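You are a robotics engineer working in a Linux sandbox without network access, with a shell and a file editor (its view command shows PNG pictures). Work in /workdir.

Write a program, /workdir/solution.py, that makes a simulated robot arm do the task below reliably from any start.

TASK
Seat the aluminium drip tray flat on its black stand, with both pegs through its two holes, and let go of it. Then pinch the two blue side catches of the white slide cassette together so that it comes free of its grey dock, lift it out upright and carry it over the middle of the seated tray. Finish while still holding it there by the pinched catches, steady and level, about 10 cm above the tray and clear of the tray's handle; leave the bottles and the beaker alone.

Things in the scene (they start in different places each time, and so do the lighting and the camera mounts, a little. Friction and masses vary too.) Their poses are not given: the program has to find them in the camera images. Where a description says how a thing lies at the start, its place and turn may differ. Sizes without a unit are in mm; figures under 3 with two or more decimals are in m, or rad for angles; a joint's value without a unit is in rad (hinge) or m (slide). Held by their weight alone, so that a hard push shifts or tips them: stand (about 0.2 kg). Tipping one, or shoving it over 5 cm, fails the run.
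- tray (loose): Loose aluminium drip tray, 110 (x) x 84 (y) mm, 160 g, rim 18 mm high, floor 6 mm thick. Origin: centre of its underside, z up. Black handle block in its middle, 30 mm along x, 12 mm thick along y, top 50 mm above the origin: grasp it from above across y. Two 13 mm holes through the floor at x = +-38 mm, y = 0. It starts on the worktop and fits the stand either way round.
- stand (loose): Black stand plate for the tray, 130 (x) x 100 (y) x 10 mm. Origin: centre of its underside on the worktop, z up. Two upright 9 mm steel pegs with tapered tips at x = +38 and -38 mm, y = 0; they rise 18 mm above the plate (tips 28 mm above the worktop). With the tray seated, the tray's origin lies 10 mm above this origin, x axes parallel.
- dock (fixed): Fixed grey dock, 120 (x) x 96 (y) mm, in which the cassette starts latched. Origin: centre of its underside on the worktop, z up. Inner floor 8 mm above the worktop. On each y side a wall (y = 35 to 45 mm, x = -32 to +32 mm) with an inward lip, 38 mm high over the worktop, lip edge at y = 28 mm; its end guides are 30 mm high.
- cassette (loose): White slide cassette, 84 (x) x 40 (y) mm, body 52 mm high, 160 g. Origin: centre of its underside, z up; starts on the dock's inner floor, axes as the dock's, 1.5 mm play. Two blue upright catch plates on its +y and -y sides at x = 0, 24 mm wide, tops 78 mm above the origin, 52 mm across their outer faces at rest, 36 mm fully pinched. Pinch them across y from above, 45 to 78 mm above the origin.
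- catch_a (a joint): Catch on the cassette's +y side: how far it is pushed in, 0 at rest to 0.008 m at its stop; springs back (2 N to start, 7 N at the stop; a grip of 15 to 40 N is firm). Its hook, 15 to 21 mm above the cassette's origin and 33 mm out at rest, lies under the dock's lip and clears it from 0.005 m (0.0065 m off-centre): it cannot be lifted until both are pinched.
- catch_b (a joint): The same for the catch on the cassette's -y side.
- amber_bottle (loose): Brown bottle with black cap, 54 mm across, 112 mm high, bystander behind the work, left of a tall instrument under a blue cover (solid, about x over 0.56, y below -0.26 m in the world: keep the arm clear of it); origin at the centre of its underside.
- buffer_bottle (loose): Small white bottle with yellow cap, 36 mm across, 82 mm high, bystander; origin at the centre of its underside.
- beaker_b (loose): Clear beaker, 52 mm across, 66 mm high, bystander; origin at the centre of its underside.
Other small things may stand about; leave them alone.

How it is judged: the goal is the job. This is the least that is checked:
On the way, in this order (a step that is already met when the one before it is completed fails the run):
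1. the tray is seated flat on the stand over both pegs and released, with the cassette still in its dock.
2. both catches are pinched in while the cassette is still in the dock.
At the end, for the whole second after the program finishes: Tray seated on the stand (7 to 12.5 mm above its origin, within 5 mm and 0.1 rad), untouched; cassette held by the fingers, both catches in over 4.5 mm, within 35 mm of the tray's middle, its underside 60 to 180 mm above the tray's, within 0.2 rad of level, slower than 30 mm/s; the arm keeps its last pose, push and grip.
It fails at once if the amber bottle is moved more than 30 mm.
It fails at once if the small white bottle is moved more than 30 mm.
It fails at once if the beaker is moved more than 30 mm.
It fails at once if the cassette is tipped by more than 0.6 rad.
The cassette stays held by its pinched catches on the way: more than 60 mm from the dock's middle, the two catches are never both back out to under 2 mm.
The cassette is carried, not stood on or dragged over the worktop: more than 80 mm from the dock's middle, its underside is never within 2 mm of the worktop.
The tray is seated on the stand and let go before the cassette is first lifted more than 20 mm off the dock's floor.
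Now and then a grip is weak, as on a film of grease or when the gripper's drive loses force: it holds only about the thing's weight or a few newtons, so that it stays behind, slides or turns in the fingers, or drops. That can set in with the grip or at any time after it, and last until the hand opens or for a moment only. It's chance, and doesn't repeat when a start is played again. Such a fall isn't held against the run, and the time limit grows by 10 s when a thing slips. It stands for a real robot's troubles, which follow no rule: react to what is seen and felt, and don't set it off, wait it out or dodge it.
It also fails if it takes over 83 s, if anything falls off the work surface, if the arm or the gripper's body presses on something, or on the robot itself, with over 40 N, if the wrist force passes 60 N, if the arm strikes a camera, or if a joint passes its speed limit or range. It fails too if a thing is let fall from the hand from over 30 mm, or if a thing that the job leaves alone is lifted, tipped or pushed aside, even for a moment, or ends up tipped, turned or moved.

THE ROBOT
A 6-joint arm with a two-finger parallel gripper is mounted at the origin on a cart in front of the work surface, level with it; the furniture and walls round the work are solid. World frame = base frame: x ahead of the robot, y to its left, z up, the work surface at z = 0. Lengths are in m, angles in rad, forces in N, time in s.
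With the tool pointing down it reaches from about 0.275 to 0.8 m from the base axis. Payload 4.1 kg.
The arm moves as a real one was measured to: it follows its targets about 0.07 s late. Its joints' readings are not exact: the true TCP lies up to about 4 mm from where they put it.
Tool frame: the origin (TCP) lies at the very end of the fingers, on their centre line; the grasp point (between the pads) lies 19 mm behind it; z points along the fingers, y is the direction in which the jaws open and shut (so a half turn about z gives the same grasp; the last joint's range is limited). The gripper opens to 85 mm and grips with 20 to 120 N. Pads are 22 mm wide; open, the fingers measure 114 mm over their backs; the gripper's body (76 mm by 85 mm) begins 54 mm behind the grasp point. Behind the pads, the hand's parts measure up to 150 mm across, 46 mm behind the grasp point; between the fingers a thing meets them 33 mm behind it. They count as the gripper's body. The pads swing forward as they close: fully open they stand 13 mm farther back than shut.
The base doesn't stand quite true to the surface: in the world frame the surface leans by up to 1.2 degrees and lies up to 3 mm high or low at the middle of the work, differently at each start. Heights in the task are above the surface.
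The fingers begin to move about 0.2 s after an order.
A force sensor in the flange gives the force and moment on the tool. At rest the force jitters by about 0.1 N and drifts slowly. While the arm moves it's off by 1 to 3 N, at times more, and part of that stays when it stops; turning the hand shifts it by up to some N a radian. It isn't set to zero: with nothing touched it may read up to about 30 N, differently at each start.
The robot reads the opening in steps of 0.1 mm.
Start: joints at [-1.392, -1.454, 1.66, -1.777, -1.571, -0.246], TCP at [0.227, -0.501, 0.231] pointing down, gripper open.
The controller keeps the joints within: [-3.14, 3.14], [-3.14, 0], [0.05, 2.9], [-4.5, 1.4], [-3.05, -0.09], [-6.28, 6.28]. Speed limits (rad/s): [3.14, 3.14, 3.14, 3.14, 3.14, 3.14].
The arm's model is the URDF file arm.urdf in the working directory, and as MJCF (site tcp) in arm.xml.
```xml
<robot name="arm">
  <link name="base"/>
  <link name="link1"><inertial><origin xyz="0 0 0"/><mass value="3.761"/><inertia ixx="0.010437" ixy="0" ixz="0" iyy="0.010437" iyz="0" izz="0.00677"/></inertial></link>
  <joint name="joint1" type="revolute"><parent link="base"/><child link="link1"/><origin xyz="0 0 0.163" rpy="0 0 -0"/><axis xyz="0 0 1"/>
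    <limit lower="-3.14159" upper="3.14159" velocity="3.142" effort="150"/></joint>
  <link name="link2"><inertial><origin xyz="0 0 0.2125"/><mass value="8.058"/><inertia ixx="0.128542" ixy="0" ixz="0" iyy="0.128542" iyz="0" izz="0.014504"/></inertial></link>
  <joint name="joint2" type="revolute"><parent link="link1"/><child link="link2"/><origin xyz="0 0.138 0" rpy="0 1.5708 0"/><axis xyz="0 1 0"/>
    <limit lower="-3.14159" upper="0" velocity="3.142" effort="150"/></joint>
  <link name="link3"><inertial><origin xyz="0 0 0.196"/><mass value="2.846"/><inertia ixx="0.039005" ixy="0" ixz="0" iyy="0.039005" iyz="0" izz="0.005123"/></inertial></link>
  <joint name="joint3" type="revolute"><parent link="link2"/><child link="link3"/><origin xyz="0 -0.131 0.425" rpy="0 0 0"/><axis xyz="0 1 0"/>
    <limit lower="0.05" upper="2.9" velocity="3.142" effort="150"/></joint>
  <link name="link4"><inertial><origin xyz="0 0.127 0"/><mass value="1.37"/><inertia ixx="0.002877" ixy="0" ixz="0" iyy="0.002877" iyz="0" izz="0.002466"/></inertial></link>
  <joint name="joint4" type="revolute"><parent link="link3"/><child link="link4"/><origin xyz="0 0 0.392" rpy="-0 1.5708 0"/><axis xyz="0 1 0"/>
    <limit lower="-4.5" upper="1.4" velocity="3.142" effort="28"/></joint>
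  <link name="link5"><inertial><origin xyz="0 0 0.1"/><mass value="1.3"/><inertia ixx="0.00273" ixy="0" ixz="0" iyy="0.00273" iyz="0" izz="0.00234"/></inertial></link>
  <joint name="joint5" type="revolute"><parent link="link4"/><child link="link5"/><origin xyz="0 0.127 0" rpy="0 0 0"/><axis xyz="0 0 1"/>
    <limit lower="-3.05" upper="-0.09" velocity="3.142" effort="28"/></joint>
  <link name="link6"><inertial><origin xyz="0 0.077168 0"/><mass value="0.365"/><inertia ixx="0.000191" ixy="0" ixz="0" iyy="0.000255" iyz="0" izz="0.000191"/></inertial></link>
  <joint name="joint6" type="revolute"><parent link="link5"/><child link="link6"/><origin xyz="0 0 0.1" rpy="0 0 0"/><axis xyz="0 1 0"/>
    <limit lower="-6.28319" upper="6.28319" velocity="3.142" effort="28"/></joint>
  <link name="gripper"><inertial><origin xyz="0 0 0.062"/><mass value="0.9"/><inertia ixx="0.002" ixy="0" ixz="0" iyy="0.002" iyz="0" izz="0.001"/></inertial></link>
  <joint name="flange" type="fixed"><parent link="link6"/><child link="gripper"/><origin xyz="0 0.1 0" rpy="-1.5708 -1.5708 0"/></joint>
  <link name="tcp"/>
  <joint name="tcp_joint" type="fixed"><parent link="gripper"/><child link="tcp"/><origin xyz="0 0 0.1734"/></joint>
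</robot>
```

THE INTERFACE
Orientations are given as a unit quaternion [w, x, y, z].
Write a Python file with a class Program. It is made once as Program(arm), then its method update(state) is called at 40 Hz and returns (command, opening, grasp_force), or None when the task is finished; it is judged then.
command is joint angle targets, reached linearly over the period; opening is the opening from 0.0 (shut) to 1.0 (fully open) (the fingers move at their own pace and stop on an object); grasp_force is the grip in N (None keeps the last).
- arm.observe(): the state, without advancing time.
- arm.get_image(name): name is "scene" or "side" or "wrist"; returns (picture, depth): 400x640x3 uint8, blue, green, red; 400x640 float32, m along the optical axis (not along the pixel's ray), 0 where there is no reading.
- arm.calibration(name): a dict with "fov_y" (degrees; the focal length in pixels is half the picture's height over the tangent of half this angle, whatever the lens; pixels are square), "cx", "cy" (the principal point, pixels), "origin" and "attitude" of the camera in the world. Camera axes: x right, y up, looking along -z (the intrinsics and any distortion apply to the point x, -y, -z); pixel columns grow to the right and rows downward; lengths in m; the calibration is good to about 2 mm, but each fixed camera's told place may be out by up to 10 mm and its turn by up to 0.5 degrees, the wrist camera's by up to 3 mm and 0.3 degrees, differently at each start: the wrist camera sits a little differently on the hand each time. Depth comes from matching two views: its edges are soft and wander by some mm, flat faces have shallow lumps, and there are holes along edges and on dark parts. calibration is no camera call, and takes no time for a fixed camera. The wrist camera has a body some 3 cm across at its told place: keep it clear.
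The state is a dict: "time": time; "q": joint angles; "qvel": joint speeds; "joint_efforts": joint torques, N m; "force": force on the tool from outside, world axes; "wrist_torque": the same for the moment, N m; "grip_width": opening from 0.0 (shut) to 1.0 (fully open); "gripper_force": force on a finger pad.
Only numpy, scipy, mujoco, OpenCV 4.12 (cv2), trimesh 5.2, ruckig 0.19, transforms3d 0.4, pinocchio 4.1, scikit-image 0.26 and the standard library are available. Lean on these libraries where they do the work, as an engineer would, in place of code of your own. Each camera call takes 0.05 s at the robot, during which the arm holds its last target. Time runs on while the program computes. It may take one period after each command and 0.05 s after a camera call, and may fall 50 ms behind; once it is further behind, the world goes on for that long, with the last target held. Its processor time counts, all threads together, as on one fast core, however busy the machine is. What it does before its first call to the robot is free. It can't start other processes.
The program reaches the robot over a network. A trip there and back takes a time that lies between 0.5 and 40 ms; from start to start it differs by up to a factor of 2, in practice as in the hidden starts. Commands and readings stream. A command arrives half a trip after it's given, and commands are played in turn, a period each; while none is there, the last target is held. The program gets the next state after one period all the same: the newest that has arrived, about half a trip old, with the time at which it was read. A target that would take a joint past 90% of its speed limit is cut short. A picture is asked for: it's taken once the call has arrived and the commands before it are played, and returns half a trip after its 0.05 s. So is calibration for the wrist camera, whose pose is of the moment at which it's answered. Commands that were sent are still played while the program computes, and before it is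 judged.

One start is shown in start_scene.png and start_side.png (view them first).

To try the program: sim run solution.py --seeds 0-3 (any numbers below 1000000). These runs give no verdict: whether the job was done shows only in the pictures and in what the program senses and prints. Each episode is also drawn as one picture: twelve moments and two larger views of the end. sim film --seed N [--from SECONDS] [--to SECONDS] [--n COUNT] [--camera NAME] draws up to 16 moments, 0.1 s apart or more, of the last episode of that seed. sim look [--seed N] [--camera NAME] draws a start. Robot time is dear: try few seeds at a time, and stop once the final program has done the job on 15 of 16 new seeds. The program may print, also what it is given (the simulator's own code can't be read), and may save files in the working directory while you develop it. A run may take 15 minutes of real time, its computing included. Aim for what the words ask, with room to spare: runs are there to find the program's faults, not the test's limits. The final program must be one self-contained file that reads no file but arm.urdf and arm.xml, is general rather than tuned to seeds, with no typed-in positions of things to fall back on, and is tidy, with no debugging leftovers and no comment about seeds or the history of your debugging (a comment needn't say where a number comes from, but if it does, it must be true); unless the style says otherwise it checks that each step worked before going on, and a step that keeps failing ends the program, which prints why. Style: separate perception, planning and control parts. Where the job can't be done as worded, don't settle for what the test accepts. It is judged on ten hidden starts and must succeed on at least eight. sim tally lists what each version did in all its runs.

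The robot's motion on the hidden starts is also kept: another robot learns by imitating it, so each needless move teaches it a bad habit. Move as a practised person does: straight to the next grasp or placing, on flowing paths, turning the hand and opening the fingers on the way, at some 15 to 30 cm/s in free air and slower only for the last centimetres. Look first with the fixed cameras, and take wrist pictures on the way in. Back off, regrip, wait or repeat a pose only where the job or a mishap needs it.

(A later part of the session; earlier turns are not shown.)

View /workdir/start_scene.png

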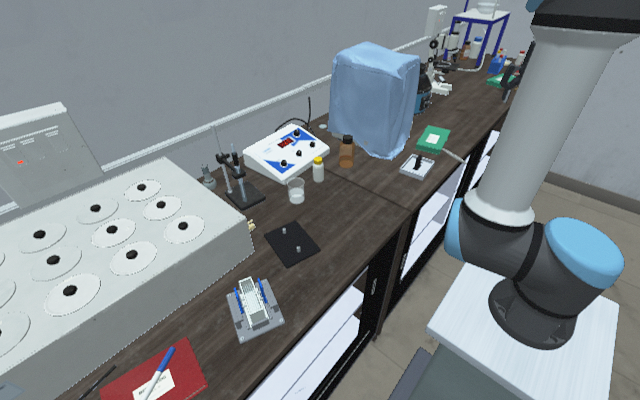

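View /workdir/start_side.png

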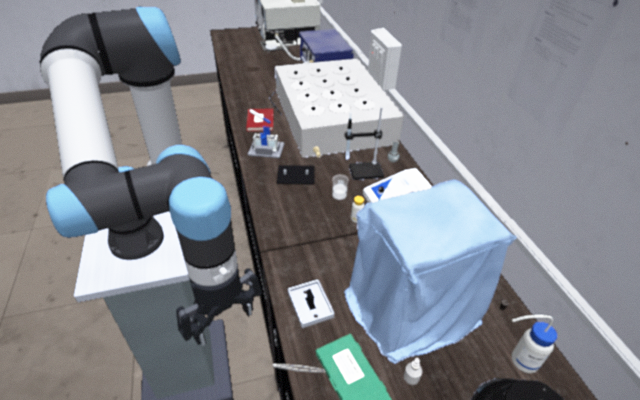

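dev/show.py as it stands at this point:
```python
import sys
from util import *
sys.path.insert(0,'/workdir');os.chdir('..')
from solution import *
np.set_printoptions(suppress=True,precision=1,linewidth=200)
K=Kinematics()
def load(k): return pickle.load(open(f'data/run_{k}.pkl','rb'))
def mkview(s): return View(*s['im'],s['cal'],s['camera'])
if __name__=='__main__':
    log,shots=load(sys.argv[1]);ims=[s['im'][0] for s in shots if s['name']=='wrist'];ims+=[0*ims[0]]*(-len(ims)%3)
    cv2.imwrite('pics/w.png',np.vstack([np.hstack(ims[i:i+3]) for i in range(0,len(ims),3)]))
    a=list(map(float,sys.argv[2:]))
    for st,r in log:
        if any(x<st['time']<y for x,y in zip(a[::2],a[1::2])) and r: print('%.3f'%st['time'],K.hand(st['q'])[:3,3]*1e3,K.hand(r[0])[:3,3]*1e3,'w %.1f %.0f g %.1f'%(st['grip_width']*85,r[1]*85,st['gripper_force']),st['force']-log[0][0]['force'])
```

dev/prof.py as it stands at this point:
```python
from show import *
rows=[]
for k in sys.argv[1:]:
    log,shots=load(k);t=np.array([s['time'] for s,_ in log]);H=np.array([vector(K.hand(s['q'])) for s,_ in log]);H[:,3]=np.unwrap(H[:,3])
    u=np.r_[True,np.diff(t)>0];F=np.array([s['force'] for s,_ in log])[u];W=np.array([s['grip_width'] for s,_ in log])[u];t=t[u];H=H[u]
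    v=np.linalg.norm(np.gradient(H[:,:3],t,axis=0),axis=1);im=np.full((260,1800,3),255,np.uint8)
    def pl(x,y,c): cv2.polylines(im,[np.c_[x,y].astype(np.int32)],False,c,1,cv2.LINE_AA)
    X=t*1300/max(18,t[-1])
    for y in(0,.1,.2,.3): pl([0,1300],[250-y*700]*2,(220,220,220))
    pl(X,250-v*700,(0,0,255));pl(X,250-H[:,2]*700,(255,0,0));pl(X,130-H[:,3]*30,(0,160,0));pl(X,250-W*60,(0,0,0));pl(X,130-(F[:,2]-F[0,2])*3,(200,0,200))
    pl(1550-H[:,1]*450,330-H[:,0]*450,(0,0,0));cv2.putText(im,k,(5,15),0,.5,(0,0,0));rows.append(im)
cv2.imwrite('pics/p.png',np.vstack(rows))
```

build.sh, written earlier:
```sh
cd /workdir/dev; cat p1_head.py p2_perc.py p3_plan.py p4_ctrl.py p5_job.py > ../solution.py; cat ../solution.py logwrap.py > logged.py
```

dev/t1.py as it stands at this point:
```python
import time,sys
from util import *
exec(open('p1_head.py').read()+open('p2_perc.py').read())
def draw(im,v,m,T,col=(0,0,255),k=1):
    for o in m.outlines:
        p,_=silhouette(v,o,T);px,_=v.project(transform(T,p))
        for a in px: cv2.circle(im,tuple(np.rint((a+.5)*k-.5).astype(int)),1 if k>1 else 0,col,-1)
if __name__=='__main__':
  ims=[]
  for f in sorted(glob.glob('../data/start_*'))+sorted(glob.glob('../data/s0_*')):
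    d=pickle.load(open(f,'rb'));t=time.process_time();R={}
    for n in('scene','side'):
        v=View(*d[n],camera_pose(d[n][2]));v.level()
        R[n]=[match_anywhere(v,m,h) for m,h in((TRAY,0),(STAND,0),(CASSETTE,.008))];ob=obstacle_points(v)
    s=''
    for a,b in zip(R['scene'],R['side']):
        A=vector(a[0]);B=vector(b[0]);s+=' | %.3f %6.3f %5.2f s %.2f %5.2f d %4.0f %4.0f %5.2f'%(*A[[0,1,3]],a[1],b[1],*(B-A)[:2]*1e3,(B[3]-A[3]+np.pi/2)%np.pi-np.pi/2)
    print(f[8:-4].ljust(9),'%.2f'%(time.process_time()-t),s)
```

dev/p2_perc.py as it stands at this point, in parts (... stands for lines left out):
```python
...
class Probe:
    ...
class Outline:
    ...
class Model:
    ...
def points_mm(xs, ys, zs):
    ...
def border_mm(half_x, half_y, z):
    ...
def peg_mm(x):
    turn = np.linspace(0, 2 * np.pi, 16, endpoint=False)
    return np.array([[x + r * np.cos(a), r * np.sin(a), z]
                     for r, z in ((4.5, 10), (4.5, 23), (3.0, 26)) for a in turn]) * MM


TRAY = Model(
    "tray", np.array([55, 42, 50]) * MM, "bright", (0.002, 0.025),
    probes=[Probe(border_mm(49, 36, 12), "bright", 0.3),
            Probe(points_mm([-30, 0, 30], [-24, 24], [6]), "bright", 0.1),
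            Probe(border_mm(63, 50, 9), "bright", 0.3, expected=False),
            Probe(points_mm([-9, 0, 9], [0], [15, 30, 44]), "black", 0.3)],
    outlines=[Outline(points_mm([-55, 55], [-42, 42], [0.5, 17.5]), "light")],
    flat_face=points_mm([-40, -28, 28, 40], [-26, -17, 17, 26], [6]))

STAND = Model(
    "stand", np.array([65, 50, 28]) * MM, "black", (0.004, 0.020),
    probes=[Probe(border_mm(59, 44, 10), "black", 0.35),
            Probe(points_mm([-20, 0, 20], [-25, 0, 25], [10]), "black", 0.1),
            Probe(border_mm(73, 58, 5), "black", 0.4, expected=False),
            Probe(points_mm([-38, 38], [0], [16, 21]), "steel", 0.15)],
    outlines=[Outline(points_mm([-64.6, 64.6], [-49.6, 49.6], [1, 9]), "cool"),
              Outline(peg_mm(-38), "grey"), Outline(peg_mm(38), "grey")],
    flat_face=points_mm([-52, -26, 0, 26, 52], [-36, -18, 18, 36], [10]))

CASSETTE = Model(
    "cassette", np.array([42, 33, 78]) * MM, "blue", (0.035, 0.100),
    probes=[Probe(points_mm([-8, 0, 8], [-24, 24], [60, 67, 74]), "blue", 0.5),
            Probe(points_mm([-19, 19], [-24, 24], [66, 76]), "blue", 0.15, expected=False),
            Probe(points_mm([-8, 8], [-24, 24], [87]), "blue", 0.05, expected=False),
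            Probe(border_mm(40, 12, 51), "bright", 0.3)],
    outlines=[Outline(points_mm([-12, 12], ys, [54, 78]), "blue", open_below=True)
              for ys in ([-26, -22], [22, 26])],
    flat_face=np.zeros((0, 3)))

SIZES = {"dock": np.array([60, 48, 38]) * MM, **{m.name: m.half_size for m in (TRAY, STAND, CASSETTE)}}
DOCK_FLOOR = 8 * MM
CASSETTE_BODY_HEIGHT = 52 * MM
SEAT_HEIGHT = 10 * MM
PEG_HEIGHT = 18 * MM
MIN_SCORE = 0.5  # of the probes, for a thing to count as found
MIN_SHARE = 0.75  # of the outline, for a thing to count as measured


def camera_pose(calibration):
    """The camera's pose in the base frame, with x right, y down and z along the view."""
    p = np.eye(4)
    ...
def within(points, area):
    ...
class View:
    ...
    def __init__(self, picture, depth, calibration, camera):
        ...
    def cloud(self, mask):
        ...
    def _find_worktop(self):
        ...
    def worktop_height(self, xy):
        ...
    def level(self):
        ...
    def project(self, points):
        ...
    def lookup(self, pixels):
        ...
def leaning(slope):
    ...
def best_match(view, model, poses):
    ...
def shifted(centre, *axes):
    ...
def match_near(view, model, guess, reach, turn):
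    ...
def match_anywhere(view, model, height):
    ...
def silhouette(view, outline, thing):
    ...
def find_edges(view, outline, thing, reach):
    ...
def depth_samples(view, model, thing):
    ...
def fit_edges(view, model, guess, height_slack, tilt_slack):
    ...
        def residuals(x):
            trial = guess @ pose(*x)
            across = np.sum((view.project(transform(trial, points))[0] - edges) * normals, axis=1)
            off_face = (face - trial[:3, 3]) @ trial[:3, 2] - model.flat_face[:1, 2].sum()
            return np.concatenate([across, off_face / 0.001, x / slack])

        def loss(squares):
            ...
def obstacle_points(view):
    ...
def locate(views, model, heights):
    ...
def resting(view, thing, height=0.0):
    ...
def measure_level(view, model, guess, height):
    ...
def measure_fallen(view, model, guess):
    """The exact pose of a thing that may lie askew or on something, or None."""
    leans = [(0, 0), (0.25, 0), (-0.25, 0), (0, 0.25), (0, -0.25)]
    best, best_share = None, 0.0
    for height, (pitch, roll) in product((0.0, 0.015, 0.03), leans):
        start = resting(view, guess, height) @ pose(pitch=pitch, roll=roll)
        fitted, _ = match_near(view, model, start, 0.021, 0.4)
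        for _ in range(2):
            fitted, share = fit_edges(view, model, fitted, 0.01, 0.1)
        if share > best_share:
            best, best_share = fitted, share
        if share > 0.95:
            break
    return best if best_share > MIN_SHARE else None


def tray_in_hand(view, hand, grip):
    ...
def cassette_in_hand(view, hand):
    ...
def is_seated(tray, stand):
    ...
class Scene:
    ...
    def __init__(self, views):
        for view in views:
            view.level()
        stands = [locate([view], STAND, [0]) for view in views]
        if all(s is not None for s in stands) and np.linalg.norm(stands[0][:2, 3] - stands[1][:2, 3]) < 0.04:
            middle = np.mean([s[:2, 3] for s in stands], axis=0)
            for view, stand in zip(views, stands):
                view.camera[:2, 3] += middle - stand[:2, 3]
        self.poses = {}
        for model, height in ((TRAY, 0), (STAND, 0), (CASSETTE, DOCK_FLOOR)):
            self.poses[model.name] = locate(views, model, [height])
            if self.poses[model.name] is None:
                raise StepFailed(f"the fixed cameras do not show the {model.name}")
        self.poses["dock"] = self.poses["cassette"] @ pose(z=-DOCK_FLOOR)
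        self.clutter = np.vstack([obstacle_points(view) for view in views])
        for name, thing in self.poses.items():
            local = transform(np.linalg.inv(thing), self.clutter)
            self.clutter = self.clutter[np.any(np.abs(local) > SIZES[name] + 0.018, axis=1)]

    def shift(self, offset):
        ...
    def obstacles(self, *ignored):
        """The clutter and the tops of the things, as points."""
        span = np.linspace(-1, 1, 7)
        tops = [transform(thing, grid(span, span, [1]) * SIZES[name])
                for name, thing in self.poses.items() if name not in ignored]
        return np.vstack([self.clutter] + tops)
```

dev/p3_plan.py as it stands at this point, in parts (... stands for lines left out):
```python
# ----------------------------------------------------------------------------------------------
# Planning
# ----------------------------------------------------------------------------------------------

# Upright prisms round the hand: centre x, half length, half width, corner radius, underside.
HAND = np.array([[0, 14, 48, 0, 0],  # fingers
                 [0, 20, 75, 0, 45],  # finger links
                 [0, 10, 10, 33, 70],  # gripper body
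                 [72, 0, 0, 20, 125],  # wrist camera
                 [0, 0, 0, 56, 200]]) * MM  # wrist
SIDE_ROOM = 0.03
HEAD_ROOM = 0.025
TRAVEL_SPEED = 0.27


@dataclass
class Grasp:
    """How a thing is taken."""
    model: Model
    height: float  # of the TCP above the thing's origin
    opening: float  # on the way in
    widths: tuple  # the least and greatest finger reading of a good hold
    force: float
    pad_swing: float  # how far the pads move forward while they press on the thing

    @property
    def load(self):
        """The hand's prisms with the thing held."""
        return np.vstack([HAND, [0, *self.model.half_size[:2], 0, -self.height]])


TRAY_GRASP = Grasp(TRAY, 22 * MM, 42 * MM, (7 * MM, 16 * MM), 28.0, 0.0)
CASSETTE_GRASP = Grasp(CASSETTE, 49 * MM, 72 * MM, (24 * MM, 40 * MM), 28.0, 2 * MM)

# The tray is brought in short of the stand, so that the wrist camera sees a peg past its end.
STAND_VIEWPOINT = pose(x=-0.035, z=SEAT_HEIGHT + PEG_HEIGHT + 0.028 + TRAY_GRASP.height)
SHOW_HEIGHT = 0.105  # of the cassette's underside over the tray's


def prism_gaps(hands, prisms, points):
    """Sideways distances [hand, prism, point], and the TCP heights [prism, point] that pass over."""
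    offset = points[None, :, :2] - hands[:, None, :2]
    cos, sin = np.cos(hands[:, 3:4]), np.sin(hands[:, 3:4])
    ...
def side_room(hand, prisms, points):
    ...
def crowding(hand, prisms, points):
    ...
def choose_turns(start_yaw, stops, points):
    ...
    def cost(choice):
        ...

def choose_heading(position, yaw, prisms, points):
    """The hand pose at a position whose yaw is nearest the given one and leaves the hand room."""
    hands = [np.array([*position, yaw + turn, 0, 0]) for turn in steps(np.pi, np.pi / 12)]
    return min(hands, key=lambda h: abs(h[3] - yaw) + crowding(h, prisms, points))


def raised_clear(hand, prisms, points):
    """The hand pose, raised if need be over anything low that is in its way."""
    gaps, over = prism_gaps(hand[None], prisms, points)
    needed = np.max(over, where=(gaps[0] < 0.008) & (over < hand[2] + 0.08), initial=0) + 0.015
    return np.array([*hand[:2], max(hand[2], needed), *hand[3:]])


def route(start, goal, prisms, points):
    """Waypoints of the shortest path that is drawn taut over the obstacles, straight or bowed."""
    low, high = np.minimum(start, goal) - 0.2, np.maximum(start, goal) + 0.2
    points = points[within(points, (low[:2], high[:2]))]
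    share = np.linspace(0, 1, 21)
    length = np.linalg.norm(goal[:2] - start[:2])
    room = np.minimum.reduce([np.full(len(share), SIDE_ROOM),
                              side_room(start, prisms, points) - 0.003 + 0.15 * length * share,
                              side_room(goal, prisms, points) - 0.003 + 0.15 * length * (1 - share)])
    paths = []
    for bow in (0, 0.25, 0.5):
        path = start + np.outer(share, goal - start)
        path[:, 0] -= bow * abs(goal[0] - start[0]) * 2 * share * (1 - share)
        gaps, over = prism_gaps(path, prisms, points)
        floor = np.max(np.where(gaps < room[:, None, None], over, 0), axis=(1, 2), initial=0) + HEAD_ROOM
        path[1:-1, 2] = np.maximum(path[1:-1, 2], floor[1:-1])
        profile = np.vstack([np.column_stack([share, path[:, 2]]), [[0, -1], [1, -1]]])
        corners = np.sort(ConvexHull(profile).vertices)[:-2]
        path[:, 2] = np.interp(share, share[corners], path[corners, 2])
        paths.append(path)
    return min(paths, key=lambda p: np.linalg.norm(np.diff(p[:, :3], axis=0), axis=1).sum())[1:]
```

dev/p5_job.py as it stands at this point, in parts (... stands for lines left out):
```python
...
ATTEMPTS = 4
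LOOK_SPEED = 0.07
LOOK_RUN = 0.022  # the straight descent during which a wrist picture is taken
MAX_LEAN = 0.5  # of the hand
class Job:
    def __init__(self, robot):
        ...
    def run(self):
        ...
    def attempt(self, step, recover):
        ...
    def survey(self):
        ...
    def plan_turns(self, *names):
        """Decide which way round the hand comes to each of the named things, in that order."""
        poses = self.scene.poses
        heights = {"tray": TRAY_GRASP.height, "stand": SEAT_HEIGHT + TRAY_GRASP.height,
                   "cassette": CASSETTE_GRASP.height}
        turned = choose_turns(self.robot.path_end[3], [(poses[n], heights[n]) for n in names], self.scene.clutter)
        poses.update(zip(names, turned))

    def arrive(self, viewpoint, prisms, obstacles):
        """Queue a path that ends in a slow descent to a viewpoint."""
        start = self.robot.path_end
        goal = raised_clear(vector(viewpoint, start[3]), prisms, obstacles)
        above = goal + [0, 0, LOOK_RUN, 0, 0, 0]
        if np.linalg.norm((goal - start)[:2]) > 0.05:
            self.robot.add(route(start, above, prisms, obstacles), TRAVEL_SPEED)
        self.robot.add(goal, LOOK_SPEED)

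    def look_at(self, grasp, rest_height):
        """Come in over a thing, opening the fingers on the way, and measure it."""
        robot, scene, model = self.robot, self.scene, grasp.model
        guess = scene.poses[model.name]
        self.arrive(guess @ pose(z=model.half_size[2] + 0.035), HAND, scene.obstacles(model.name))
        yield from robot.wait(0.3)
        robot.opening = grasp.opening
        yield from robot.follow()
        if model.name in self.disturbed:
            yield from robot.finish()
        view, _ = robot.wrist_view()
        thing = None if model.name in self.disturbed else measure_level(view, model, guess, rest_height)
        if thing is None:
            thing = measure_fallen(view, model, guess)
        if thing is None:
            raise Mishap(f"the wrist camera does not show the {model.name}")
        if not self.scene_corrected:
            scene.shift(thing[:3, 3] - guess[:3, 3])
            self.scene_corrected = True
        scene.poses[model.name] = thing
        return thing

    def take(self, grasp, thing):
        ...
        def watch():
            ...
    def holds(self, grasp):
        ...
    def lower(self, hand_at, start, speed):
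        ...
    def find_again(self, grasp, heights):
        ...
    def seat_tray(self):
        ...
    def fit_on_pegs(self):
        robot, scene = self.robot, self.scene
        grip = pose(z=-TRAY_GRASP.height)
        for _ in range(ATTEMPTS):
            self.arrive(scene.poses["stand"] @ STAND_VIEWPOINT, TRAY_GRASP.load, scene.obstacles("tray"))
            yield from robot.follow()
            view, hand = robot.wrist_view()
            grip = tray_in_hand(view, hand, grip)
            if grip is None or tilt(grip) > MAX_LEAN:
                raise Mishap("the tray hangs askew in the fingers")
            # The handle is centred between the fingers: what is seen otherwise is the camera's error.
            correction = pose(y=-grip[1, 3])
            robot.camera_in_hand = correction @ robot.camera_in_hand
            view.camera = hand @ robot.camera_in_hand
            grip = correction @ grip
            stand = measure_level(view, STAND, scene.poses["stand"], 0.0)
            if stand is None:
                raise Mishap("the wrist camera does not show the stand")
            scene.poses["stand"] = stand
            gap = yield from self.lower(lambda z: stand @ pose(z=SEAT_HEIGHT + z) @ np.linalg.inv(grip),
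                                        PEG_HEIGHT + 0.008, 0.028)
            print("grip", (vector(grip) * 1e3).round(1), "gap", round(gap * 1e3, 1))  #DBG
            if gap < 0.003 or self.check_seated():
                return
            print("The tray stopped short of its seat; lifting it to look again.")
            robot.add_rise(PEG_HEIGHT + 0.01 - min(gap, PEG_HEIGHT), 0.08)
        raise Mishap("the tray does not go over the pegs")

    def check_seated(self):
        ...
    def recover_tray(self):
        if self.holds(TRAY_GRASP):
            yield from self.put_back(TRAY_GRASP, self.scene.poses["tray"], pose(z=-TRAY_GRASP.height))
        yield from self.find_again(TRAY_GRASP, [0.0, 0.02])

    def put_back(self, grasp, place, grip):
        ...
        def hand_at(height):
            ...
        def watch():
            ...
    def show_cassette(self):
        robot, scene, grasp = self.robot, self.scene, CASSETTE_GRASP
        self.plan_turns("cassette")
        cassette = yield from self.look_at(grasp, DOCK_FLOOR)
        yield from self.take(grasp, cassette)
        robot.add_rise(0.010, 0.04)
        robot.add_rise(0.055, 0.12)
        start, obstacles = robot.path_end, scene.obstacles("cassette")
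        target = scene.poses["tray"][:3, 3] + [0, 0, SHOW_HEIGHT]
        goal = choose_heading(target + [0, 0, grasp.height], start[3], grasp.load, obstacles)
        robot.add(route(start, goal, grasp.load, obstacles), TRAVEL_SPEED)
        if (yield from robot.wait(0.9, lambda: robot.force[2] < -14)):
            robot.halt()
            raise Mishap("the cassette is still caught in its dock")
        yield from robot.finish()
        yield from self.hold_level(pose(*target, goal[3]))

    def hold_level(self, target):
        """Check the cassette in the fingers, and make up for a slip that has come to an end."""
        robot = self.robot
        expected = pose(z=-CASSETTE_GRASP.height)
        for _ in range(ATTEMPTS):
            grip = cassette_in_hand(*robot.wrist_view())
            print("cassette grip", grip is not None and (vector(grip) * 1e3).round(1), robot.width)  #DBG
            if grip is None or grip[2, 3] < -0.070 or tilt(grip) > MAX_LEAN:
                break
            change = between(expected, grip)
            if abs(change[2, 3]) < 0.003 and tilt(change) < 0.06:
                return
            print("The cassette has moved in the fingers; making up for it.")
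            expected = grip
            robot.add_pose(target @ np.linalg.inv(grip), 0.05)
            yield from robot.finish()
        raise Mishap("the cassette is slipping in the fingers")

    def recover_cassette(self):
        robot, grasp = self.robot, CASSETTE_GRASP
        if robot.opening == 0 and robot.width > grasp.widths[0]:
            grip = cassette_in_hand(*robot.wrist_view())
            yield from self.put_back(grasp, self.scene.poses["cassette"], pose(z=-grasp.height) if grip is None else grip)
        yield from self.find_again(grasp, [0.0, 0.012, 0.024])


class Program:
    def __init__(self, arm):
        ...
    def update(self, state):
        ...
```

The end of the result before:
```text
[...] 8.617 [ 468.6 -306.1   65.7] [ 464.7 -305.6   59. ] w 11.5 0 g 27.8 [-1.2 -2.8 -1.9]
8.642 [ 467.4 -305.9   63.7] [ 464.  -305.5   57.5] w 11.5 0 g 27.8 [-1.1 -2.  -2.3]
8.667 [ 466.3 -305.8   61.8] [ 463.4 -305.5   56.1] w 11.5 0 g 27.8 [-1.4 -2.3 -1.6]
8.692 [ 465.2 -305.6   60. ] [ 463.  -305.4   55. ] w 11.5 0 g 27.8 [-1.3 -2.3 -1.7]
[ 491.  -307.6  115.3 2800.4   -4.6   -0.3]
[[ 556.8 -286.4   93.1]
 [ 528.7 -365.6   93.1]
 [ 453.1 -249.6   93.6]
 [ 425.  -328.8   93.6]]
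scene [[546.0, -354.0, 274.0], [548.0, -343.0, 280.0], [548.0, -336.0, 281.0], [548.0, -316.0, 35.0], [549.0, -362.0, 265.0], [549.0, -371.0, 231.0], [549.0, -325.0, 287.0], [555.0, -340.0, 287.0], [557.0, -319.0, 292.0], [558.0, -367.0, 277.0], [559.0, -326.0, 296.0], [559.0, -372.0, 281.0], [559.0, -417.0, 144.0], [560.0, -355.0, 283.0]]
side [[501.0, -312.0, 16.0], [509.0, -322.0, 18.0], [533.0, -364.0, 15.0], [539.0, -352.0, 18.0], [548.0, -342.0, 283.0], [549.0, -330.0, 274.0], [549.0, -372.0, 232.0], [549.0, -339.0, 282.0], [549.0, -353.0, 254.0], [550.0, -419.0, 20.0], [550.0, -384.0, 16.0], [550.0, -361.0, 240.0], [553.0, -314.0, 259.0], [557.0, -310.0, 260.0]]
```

```bash
cd /workdir/dev; python - <<'E'
s=open('p2_perc.py').read()
s=s.replace('''        self.clutter = np.vstack([obstacle_points(view) for view in views])
        for name, thing in self.poses.items():
            local = transform(np.linalg.inv(thing), self.clutter)
            self.clutter = self.clutter[np.any(np.abs(local) > SIZES[name] + 0.018, axis=1)]
''','''        self.clutter = np.vstack([obstacle_points(view) for view in views])
        for name, thing in self.poses.items():
            local = transform(np.linalg.inv(thing), self.clutter)
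            self.clutter = self.clutter[np.any(np.abs(local) > SIZES[name] + 0.018, axis=1)]
''').replace('''        """The clutter and the tops of the things, as points."""''','''        """The clutter, the keep-out zone and the tops of the things, as points."""''').replace("np.vstack([self.clutter] + tops)","np.vstack([self.clutter, KEEP_OUT] + tops)")
s=s.replace('''MIN_SCORE =''','''# The top edges of the covered instrument's zone, which is solid beyond the cloth that can be seen.
KEEP_OUT = np.vstack([grid([0.555], np.arange(-0.56, -0.255, 0.01), [0.34]),
                      grid(np.arange(0.555, 0.8, 0.01), [-0.26], [0.34])])
MIN_SCORE =''')
open('p2_perc.py','w').write(s)

s=open('p3_plan.py').read()
s=s.replace('''                 [0, 10, 10, 33, 70],  # gripper body
                 [72, 0, 0, 20, 125],  # wrist camera
                 [0, 0, 0, 56, 200]]) * MM  # wrist''','''                 [0, 10, 10, 33, 70],  # gripper body and wrist
                 [72, 0, 0, 20, 125]]) * MM  # wrist camera''')
s=s.replace('28.0, 2 * MM)','28.0, 3 * MM)')
a=s.index('# The tray is brought');b=s.index('SHOW_HEIGHT')
s=s[:a]+s[b:]
a=s.index('def raised_clear');b=s.index('def route')
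s=s[:a]+'''def stand_viewpoint(stand, points):
    """The hand pose that holds the tray short of the stand, so that the camera sees past its end."""
    height = SEAT_HEIGHT + PEG_HEIGHT + 0.024 + TRAY_GRASP.height
    for setback in (0.030, 0.022, 0.015, 0.008):
        hand = stand @ pose(x=-setback, z=height)
        if side_room(vector(hand), TRAY_GRASP.load, points) > 0.02:
            break
    return hand


'''+s[b:]
s=s.replace('''    for bow in (0, 0.25, 0.5):
        path = start + np.outer(share, goal - start)
        path[:, 0] -= bow * abs(goal[0] - start[0]) * 2 * share * (1 - share)
''','''    for bow in (0, 0.02, 0.04, 0.06):
        path = start + np.outer(share, goal - start)
        path[:, 0] -= bow * 4 * share * (1 - share)
        if bow and path[:, 0].min() < min(start[0], goal[0], FRONT_LIMIT) - 1e-6:
            break
''')
s=s.replace('TRAVEL_SPEED = 0.27\n','FRONT_LIMIT = WORK_AREA[0, 0] + 0.08  # a detour stays this far in, well over the worktop\nTRAVEL_SPEED = 0.27\n')
open('p3_plan.py','w').write(s)

s=open('p5_job.py').read()
s=s.replace('goal = raised_clear(vector(viewpoint, start[3]), prisms, obstacles)','goal = vector(viewpoint, start[3])')
s=s.replace('''        turned = choose_turns(self.robot.path_end[3], [(poses[n], heights[n]) for n in names], self.scene.clutter)
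        poses.update(zip(names, turned))''','''        stops = [(poses[name], heights[name]) for name in names]
        poses.update(zip(names, choose_turns(self.robot.path_end[3], stops, self.scene.obstacles(*poses))))''')
s=s.replace('''            self.arrive(scene.poses["stand"] @ STAND_VIEWPOINT, TRAY_GRASP.load, scene.obstacles("tray"))
''','''            obstacles = scene.obstacles("tray")
            self.arrive(stand_viewpoint(scene.poses["stand"], obstacles), TRAY_GRASP.load, obstacles)
''')
open('p5_job.py','w').write(s)
E
sh build.sh; cd ..; sim run dev/logged.py --seeds 3,10-20 | grep -v drawn
```

```text
seed 3: ran (16.78 s, 0.36 s of it while the program computed)
  peaks (forces smoothed over 0.04 s; joint_speed as a share of its limit): {'wrist_N': 20.16, 'joint_speed': 0.3}
  printed:
    key 01327
    grip [ -0.7   0.  -22.2   2.8  -5.9 -11.1] gap 1.1
    seated [ -0.    0.1  10.   -3.7 -22.6  -6.5] 0.95
    cassette grip [  1.3   0.  -51.7   0.   -7.4   0. ] 0.030913524590163936
    Done: the tray is seated and the cassette is held over it.
seed 10: ran (14.91 s, 0.35 s of it while the program computed)
  peaks (forces smoothed over 0.04 s; joint_speed as a share of its limit): {'wrist_N': 20.48, 'joint_speed': 0.34}
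  printed:
    key 03312
    grip [  0.3   0.  -22.2   2.    3.5  -2.8] gap -2.1
    seated [-0.3 -0.1 10.   1.4  7.6 -5.9] 1.0
    cassette grip [  1.8   0.  -51.5   0.   -6.4   0. ] 0.03115040983606557
    Done: the tray is seated and the cassette is held over it.
seed 11: ran (19.07 s, 0.32 s of it while the program computed)
  peaks (forces smoothed over 0.04 s; joint_speed as a share of its limit): {'wrist_N': 18.35, 'joint_speed': 0.44}
  printed:
    key 90201
    grip [  0.8   0.  -22.    2.6   9.4  -6.7] gap 0.4
    seated [-0.1 -0.2 10.3  0.6  4.4  0.1] 1.0
    cassette grip [  1.2   0.  -52.    0.   -6.6   0. ] 0.03115040983606557
    Done: the tray is seated and the cassette is held over it.
seed 12: ran (16.02 s, 0.35 s of it while the program computed)
  peaks (forces smoothed over 0.04 s; joint_speed as a share of its limit): {'wrist_N': 22.2, 'joint_speed': 0.38}
  printed:
    key 15314
    grip [ -0.1   0.  -22.9  -0.5   1.3  -9.9] gap 0.0
    seated [ 0.1 -0.1 10.  -2.   1.1 -2.5] 1.0
    cassette grip [  2.    0.  -51.8   0.   -7.8   0. ] 0.030795081967213117
    Done: the tray is seated and the cassette is held over it.
seed 13: ran (17.37 s, 0.33 s of it while the program computed)
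  peaks (forces smoothed over 0.04 s; joint_speed as a share of its limit): {'wrist_N': 22.25, 'joint_speed': 0.26}
  printed:
    key 18924
    grip [  0.3   0.  -22.4   0.2  -2.4  14.8] gap 0.8
    seated [ 0.1  0.2 10.3  0.  -0.2 15.2] 1.0
    cassette grip [  2.    0.  -52.1   0.  -10.5   0. ] 0.030795081967213117
    The cassette has moved in the fingers; making up for it.
    cassette grip [  2.    0.  -52.    0.  -10.3   0. ] 0.030795081967213117
    Done: the tray is seated and the cassette is held over it.
seed 14: ran (15.81 s, 0.35 s of it while the program computed)
  peaks (forces smoothed over 0.04 s; joint_speed as a share of its limit): {'wrist_N': 23.78, 'joint_speed': 0.39}
  printed:
    key 07367
    grip [ -0.1   0.  -22.    0.3   2.8   6. ] gap 0.4
    seated [-0.3  0.2 10.3 -0.5  3.2  6.7] 1.0
    cassette grip [  1.3   0.  -51.8   0.   -7.    0. ] 0.030913524590163936
    Done: the tray is seated and the cassette is held over it.
seed 15: ran (17.71 s, 0.35 s of it while the program computed)
  peaks (forces smoothed over 0.04 s; joint_speed as a share of its limit): {'wrist_N': 20.82, 'joint_speed': 0.34}
  printed:
    key 86073
    grip [ -0.7   0.  -22.5   0.5 -14.9  12.7] gap 0.4
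    seated [  0.1   0.    9.7   2.8 -17.3   1.2] 0.94
    cassette grip [  0.3   0.  -52.1   0.    1.4   0. ] 0.030676639344262298
    The cassette has moved in the fingers; making up for it.
    cassette grip [  0.2   0.  -52.1   0.    2.4   0. ] 0.030676639344262298
    Done: the tray is seated and the cassette is held over it.
seed 16: ran (15.26 s, 0.38 s of it while the program computed)
  peaks (forces smoothed over 0.04 s; joint_speed as a share of its limit): {'wrist_N': 21.99, 'joint_speed': 0.33}
  printed:
    key 07403
    grip [ -0.6   0.  -22.4   1.4 -15.6  -1.6] gap -0.5
    seated [ -0.1   0.1   8.7  -2.7 -25.1   6.9] 0.95
    cassette grip [  1.4   0.  -51.9   0.   -6.7   0. ] 0.030795081967213117
    Done: the tray is seated and the cassette is held over it.
seed 17: ran (16.92 s, 0.33 s of it while the program computed)
  peaks (forces smoothed over 0.04 s; joint_speed as a share of its limit): {'wrist_N': 21.6, 'joint_speed': 0.39}
  printed:
    key 15797
    grip [  0.3   0.  -22.5  -3.1   7.7  11.8] gap 0.2
    seated [-0.4  0.3 10.  -0.3  8.6  5.1] 1.0
    cassette grip [  1.3   0.  -52.    0.   -4.5   0. ] 0.030676639344262298
    The cassette has moved in the fingers; making up for it.
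    cassette grip [  1.4   0.  -52.1   0.   -5.7   0. ] 0.030676639344262298
    Done: the tray is seated and the cassette is held over it.
seed 18: ran (18.81 s, 0.34 s of it while the program computed)
  peaks (forces smoothed over 0.04 s; joint_speed as a share of its limit): {'wrist_N': 21.35, 'joint_speed': 0.32}
  printed:
    key 05236
    grip [  0.8   0.  -21.6  -1.8   1.6  21.2] gap 0.2
    seated [-0.1  0.2  9.1  1.6  4.6  1.9] 1.0
    cassette grip [  1.3   0.  -52.4   0.   -8.4   0. ] 0.030676639344262298
    The cassette has moved in the fingers; making up for it.
    cassette grip [  1.1   0.  -52.4   0.   -7.6   0. ] 0.030676639344262298
    Done: the tray is seated and the cassette is held over it.
seed 19: ran (15.83 s, 0.33 s of it while the program computed)
  peaks (forces smoothed over 0.04 s; joint_speed as a share of its limit): {'wrist_N': 19.7, 'joint_speed': 0.32}
  printed:
    key 05061
    grip [  0.4   0.  -21.4  -3.3   3.4  11.8] gap 0.2
    seated [ 0.2 -0.1 10.2 -1.5  3.8  0.7] 1.0
    cassette grip [  1.3   0.  -51.    0.   -5.2   0. ] 0.03115040983606557
    Done: the tray is seated and the cassette is held over it.
seed 20: ran (16.97 s, 0.34 s of it while the program computed)
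  peaks (forces smoothed over 0.04 s; joint_speed as a share of its limit): {'wrist_N': 20.39, 'joint_speed': 0.27}
  printed:
    key 89710
    grip [  0.2   0.  -22.3   1.2   9.    1.5] gap -3.9
    seated [-0.3 -0.1 10.1  1.3  7.8 -2.9] 1.0
    cassette grip [  1.8   0.  -51.5   0.   -7.9   0. ] 0.030913524590163936
    Done: the tray is seated and the cassette is held over it.
12 run
```

```bash
cd /workdir/dev; cat > ev.py <<'E'
from show import *
for k in sys.argv[1:]:
    log,shots=load(k);print(k);last=None
    for st,r in log:
        if r is None: continue
        cur=(st['grip_width']*85,st['gripper_force'])
        if r[1]==0 and cur[0]<56 and (last is None or abs(cur[0]-last[0])>.3 or abs(cur[1]-last[1])>2.5) and (cur[1]>0 or (last and last[1]>0)): print('  %.2f z %.1f w %.1f g %.1f'%(st['time'],K.hand(st['q'])[2,3]*1e3,*cur),st['force']-log[0][0]['force']);last=cur
        if r[1]>0:last=None
E
python ev.py 03312 89710; python prof.py 03312 89710 90201 05236 01327 18924
```

View /workdir/pics/p.png

```text
03312
  5.11 z 27.4 w 15.2 g 1.6 [-0.6 -2.9  1.6]
  5.13 z 27.4 w 11.5 g 21.3 [-5.   0.3 16.8]
  5.16 z 27.6 w 11.5 g 28.6 [ 0.  -1.7  1.4]
  11.39 z 59.0 w 49.3 g 2.6 [-1.1 -1.4  4.2]
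  11.42 z 59.5 w 45.5 g 3.7 [-1.9 -1.   6.4]
  11.44 z 60.0 w 41.7 g 4.8 [-3.  -1.   8.4]
  11.47 z 60.4 w 37.9 g 5.9 [-2.7 -0.7 10.5]
  11.49 z 60.8 w 34.2 g 15.8 [-5.9  1.3 28.5]
  11.52 z 61.4 w 32.0 g 26.7 [-2.8 -0.5 18. ]
  11.72 z 61.7 w 31.6 g 27.1 [ 0.3 -2.5  7.9]
  11.77 z 61.9 w 31.3 g 27.6 [ 0.8 -2.1  0.8]
89710
  4.53 z 25.6 w 11.5 g 19.8 [-4.9  1.2 17.5]
  4.56 z 25.7 w 11.5 g 28.8 [3.2 0.6 3.4]
  5.08 z 53.8 w 11.5 g 25.5 [ 2.1  1.6 -0.3]
  12.48 z 57.4 w 49.3 g 2.6 [ 4.  -5.   3.6]
  12.51 z 57.9 w 45.5 g 3.6 [ 3.1 -4.9  5.4]
  12.53 z 58.3 w 41.7 g 4.7 [ 3.2 -4.9  8.2]
  12.56 z 58.8 w 37.9 g 5.8 [ 1.9 -4.6 10.1]
  12.58 z 59.2 w 34.2 g 15.1 [-1.8 -8.  27.2]
  12.61 z 59.8 w 31.7 g 26.3 [ 0.9 -5.2 18.3]
  12.81 z 60.1 w 31.4 g 27.0 [ 5.3 -4.6  8.5]
  12.86 z 60.3 w 31.0 g 27.6 [ 6.  -5.1  1.2]
```

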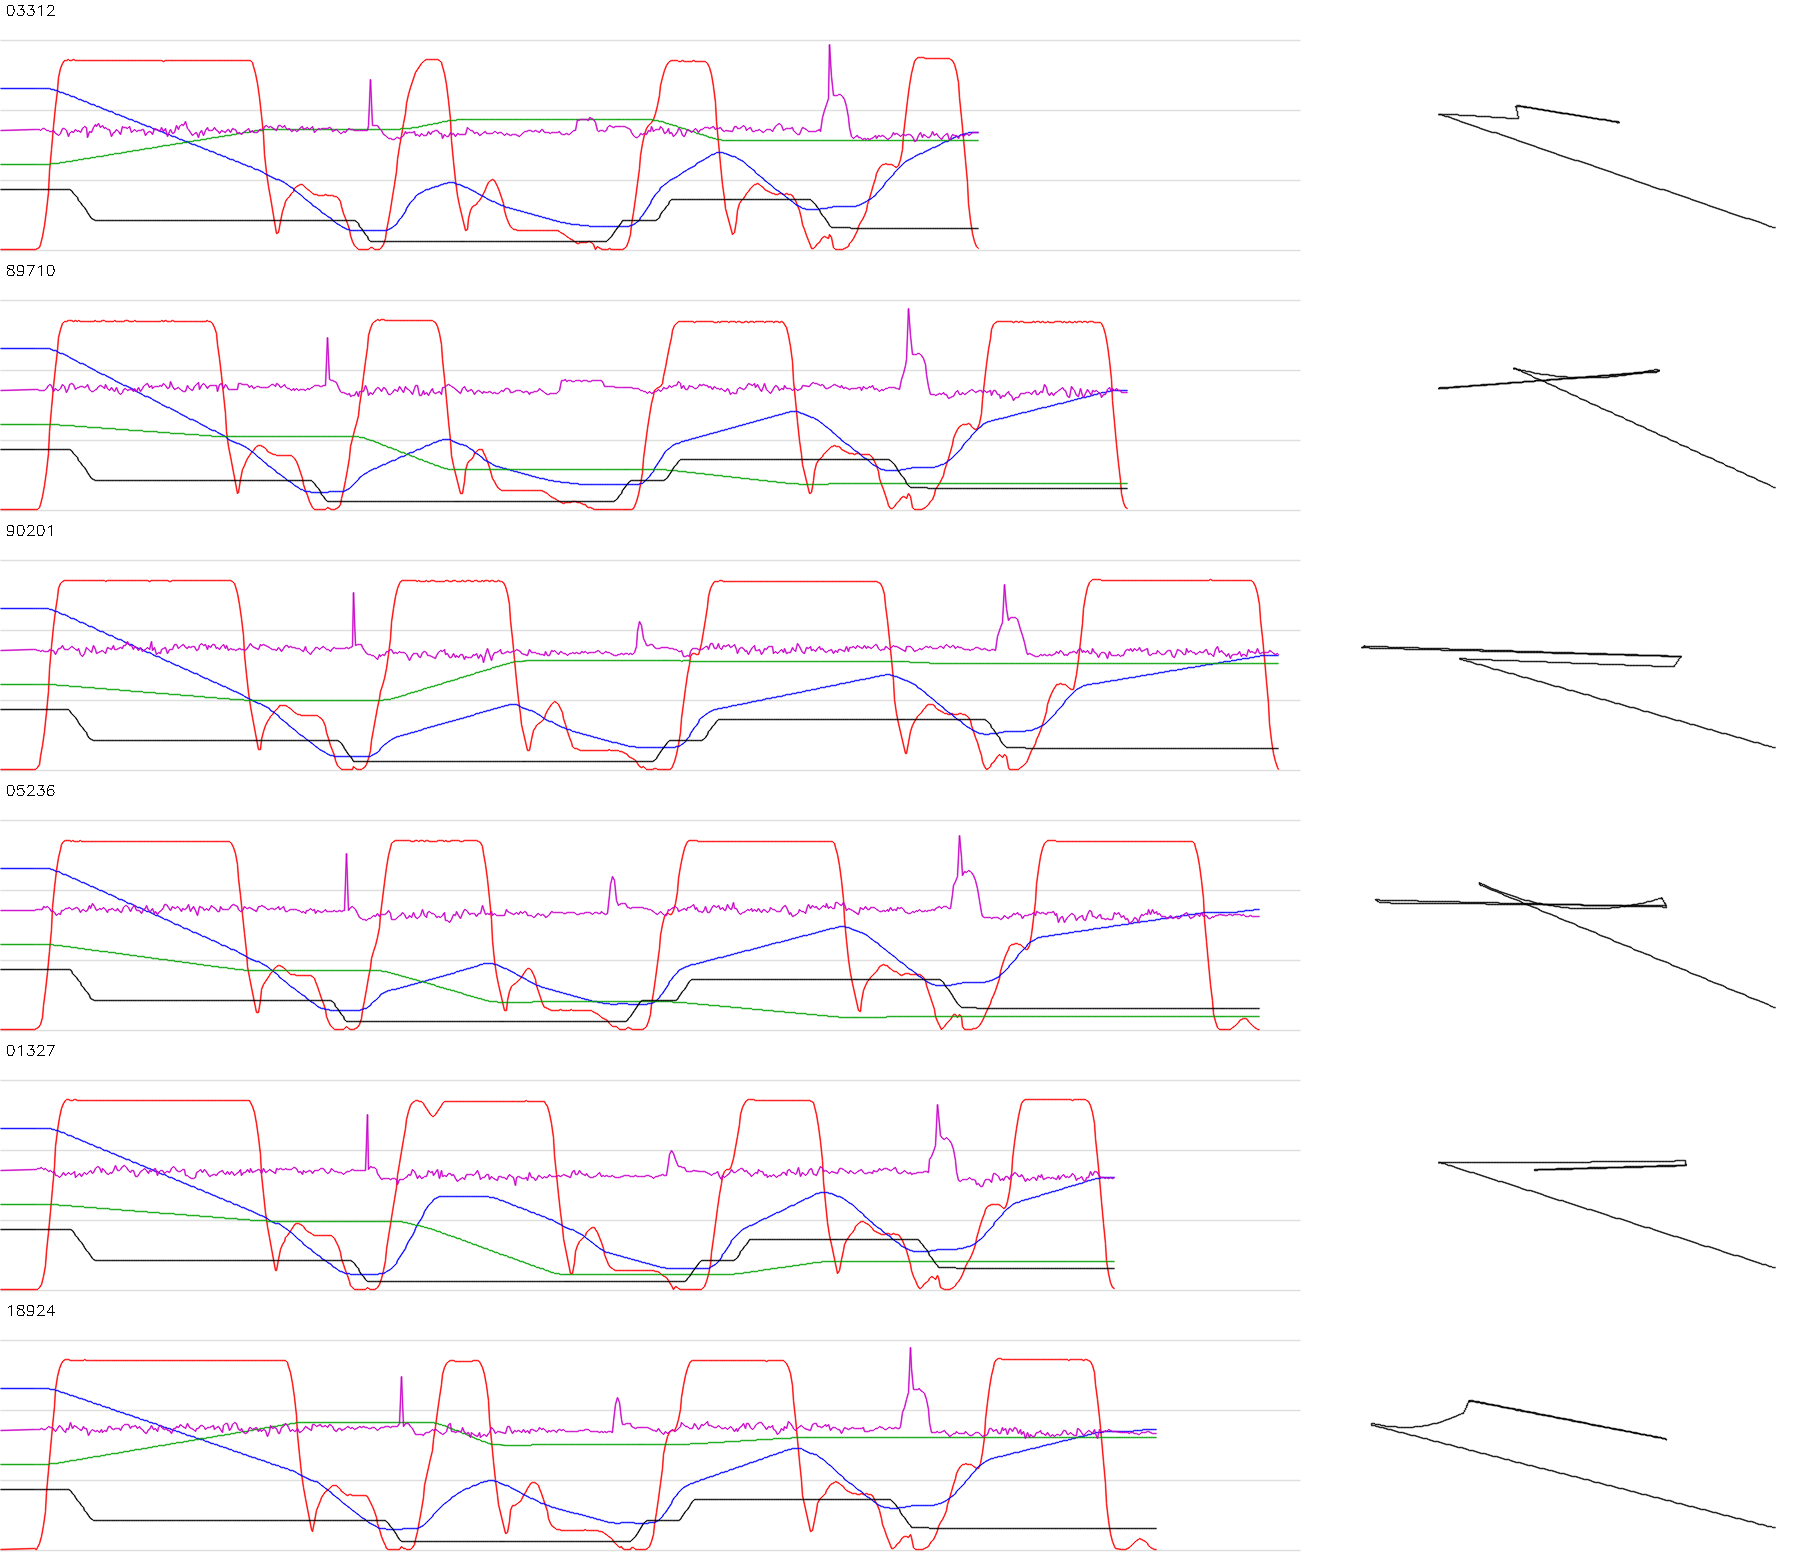

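```bash
cd /workdir/dev; python - <<'E'
s=open('p2_perc.py').read()
s=s.replace('flat_face=np.zeros((0, 3)))','flat_face=points_mm([-40, 40], [-8, -4, 0, 4, 8], [52]))')
s=s.replace('model.flat_face[:1, 2].sum()','model.flat_face[0, 2]')
s=s.replace('''            break
    return best if best_share > MIN_SHARE else None
''','''            break
    if best_share < MIN_SHARE:
        return None
    if tilt(best) < 0.04:
        return fit_edges(view, model, pose(*vector(best)[:4]), 0.005, 0.004)[0]
    return best
''')
open('p2_perc.py','w').write(s)
s=open('p3_plan.py').read()
s=s.replace('''    @property
    def load(self):''','''    @property
    def grip(self):
        """The thing's pose in the hand if nothing slips."""
        return pose(z=-self.height - self.pad_swing)

    @property
    def load(self):''').replace("0, -self.height]])","0, self.grip[2, 3]]])")
open('p3_plan.py','w').write(s)
s=open('p5_job.py').read()
s=s.replace('''        above = goal + [0, 0, LOOK_RUN, 0, 0, 0]
        if np.linalg.norm((goal - start)[:2]) > 0.05:
            self.robot.add(route(start, above, prisms, obstacles), TRAVEL_SPEED)
        self.robot.add(goal, LOOK_SPEED)
''','''        if np.linalg.norm((goal - start)[:2]) > 0.05:
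            self.robot.add(route(start, goal + [0, 0, LOOK_RUN, 0, 0, 0], prisms, obstacles), TRAVEL_SPEED)
        else:
            self.robot.add_rise(max(goal[2] - start[2], 0), 0.12)
        self.robot.add(goal, LOOK_SPEED)
''')
s=s.replace('pose(z=-TRAY_GRASP.height)','TRAY_GRASP.grip').replace('pose(z=-CASSETTE_GRASP.height)','CASSETTE_GRASP.grip').replace('pose(z=-grasp.height)','grasp.grip')
s=s.replace('target + [0, 0, grasp.height]','target - grasp.grip[:3, 3]')
s=s.replace('if grip is None or grip[2, 3] < -0.070 or tilt(grip)','if grip is None or tilt(grip)')
s=s.replace('''            robot.add_rise(PEG_HEIGHT + 0.01 - min(gap, PEG_HEIGHT), 0.08)
''','')
s=s.replace('''        scene.poses[model.name] = thing
''','''        scene.poses[model.name] = thing
        if model.name in self.disturbed: print("  measured", (vector(thing) * 1e3).round(), "guess", (vector(guess) * 1e3).round())  #DBG
''')
open('p5_job.py','w').write(s)
E
cat > faultwrap.py <<'E'


_L=Program
class Program(_L):
    """drops the n-th gripped thing a given time after the grip"""
    def __init__(s,arm):
        super().__init__(arm);s.n=0;s.was=False;s.t0=None;s.frozen=None;s.done=False;s.f=FAULTS[s.key];print('fault',s.f)
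    def update(s,st):
        t=st['time'];w=st['grip_width']
        held=s.robot.watch is not None
        if held and not s.was:
            s.n+=1
            if s.n==s.f[0]: s.t0=t+s.f[1]
        s.was=held;act=False
        if s.t0 and t>s.t0 and not s.done:
            if s.frozen is None: s.frozen=w
            act=t<s.t0+s.f[2]
            if len(s.f)<4:
                if t>s.t0+s.f[2]+.25 and w<s.frozen+.01: s.done=True
                else: st=dict(st,grip_width=s.frozen)
            elif s.robot.opening>0: s.done=True;act=False
        r=super().update(st)
        if act and r: r=(r[0],s.f[3]/85 if len(s.f)>3 else (0.2 if s.f[0]==1 else 0.66),r[2])
        return r
E
mk(){ sh build.sh; (cat logged.py; echo; echo "FAULTS=$1"; cat faultwrap.py) > fault.py; }
mk "{'08574':(1,0.0,.5),'36184':(1,.7,.3),'00291':(1,1.45,.3),'01327':(1,3.1,.3),'26158':(2,0.0,.8),'15505':(2,0.4,.4),'35861':(2,1.3,.4),'88515':(2,.9,99,48)}"; cd ..; sim run dev/fault.py --seeds 0-7
```

```text
seed 0: ran (18.72 s, 0.49 s of it while the program computed)
  peaks (forces smoothed over 0.04 s; joint_speed as a share of its limit): {'wrist_N': 20.44, 'joint_speed': 0.61}
  printed:
    key 08574
    fault (1, 0.0, 0.5)
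    At 6.0 s: the tray is not held firmly (fingers at 5 mm).
      measured [ 461.  251.    5. -658.    0.    1.] guess [ 460.  248.    6. -656.    0.    1.]
    grip [  0.2   0.  -22.5   4.   -0.2  -0.9] gap 0.0
    seated [ 0.  -0.  10.  -0.8  3.5 10.9] 1.0
    cassette grip [  1.5   0.  -53.1   0.  -10.    0. ] 0.030676639344262298
    Done: the tray is seated and the cassette is held over it.
seed 1: ran (19.89 s, 0.45 s of it while the program computed)
  peaks (forces smoothed over 0.04 s; joint_speed as a share of its limit): {'wrist_N': 20.41, 'joint_speed': 0.38}
  printed:
    key 36184
    fault (1, 0.7, 0.3)
    At 6.4 s: the tray is not held firmly (fingers at 5 mm).
      measured [  479.    79.     3. -2647.    -3.     0.] guess [ 4.780e+02  7.900e+01  2.000e+00 -2.644e+03 -2.000e+00 -0.000e+00]
    grip [  0.7   0.  -21.8   1.1   8.6  17.4] gap 0.8
    seated [-0.3  0.2 10.1  1.   9.   2.7] 1.0
    cassette grip [  1.4   0.  -52.7   0.   -8.4   0. ] 0.030913524590163936
    Done: the tray is seated and the cassette is held over it.
seed 2: ran (6.3 s, 0.41 s of it while the program computed)
  peaks (forces smoothed over 0.04 s; joint_speed as a share of its limit): {'wrist_N': 60.36, 'joint_speed': 0.19}
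  printed:
    key 00291
    fault (1, 1.45, 0.3)
    At 6.2 s: the hand ran into something.
    At 6.2 s: the hand ran into something.
    At 6.2 s: the hand ran into something.
    At 6.2 s: the hand ran into something.
    Stopped: 4 attempts failed, the last because the hand ran into something.
seed 3: ran (16.38 s, 0.32 s of it while the program computed)
  peaks (forces smoothed over 0.04 s; joint_speed as a share of its limit): {'wrist_N': 27.19, 'joint_speed': 0.3}
  printed:
    key 01327
    fault (1, 3.1, 0.3)
    grip [ -0.7   0.  -22.6   3.1  -8.   -9.1] gap 12.4
    seated [ -3.1  -0.4   9.8  31.7 -19.3  -3. ] 0.93
    seated [ -3.2  -0.3   9.9   7.5 -27.4  -2.4] 0.95
    cassette grip [  1.1   0.  -52.2   0.   -4.7   0. ] 0.030913524590163936
    Done: the tray is seated and the cassette is held over it.
seed 4: ran (20.14 s, 1.06 s of it while the program computed)
  peaks (forces smoothed over 0.04 s; joint_speed as a share of its limit): {'wrist_N': 21.61, 'joint_speed': 0.6}
  printed:
    key 26158
    fault (2, 0.0, 0.8)
    grip [  1.1   0.  -21.4   3.9  12.2  -6.3] gap 0.8
    seated [-0.4 -0.  10.5 -1.2 12.7  7.1] 1.0
    At 11.5 s: the cassette is not held firmly (fingers at 22 mm).
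      measured [ 436.  234.   26. 2766.   57.  126.] guess [ 4.400e+02  2.400e+02  2.000e+00  2.781e+03 -0.000e+00  1.000e+00]
    cassette grip [ -1.5   0.  -65.5   0.  -66.8   0. ] 0.02961065573770492
    The cassette has moved in the fingers; making up for it.
    cassette grip [ -1.5   0.  -65.7   0.  -67.5   0. ] 0.02961065573770492
    Done: the tray is seated and the cassette is held over it.
seed 5: ran (22.97 s, 0.95 s of it while the program computed)
  peaks (forces smoothed over 0.04 s; joint_speed as a share of its limit): {'wrist_N': 19.75, 'joint_speed': 0.25}
  printed:
    key 15505
    fault (2, 0.4, 0.4)
    grip [ -0.7   0.  -21.2  -1.5  10.8  20.6] gap 2.0
    seated [ 0.1  0.1 10.8 -1.2 -6.9 -1. ] 0.93
    At 13.9 s: the cassette is not held firmly (fingers at 22 mm).
      measured [ 443. -209.   22. -208.   -2.    0.] guess [ 443. -209.   22. -211.   -0.   -0.]
    cassette grip [  0.4   0.  -53.7   0.   -6.4   0. ] 0.030558196721311475
    Done: the tray is seated and the cassette is held over it.
seed 6: ran (20.63 s, 1.09 s of it while the program computed)
  peaks (forces smoothed over 0.04 s; joint_speed as a share of its limit): {'wrist_N': 21.86, 'joint_speed': 0.42}
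  printed:
    key 35861
    fault (2, 1.3, 0.4)
    grip [  0.4   0.  -23.    4.1   1.1 -11. ] gap 0.3
    seated [-0.   0.1 10.4  0.7 16.5  7.1] 1.0
    At 15.2 s: the cassette is not held firmly (fingers at 22 mm).
    At 17.3 s: the wrist camera does not show the cassette.
      measured [ 398.    0.   11. -132.   -2. -808.] guess [408.  17.   9. 100.   0.   0.]
    Stopped: the cassette lies too far tipped to be taken.
seed 7: ran (25.71 s, 0.92 s of it while the program computed)
  peaks (forces smoothed over 0.04 s; joint_speed as a share of its limit): {'wrist_N': 20.12, 'joint_speed': 0.56}
  printed:
    key 88515
    fault (2, 0.9, 99, 48)
    grip [  0.5   0.  -21.8   3.6  12.7  -5.4] gap 0.4
    seated [-0.2 -0.1 10.1  2.4  5.5 -3.5] 1.0
    At 13.6 s: the cassette is not held firmly (fingers at 43 mm).
      measured [ 466. -222.   29. 2882. -155.  107.] guess [ 480. -218.   28. 2881.    0.   -0.]
    cassette grip [-13.8   0.  -53.5   0.  152.8   0. ] 0.031268852459016394
    The cassette has moved in the fingers; making up for it.
    cassette grip [-13.9   0.  -53.4   0.  154.6   0. ] 0.031268852459016394
    Done: the tray is seated and the cassette is held over it.
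seed 0 drawn, picture: /workdir/pics/film_55_0.png
seed 1 drawn, picture: /workdir/pics/film_55_1.png
seed 2 drawn, picture: /workdir/pics/film_55_2.png
seed 3 drawn, picture: /workdir/pics/film_55_3.png
seed 4 drawn, picture: /workdir/pics/film_55_4.png
seed 5 drawn, picture: /workdir/pics/film_55_5.png
seed 6 drawn, picture: /workdir/pics/film_55_6.png
seed 7 drawn, picture: /workdir/pics/film_55_7.png
8 run
```

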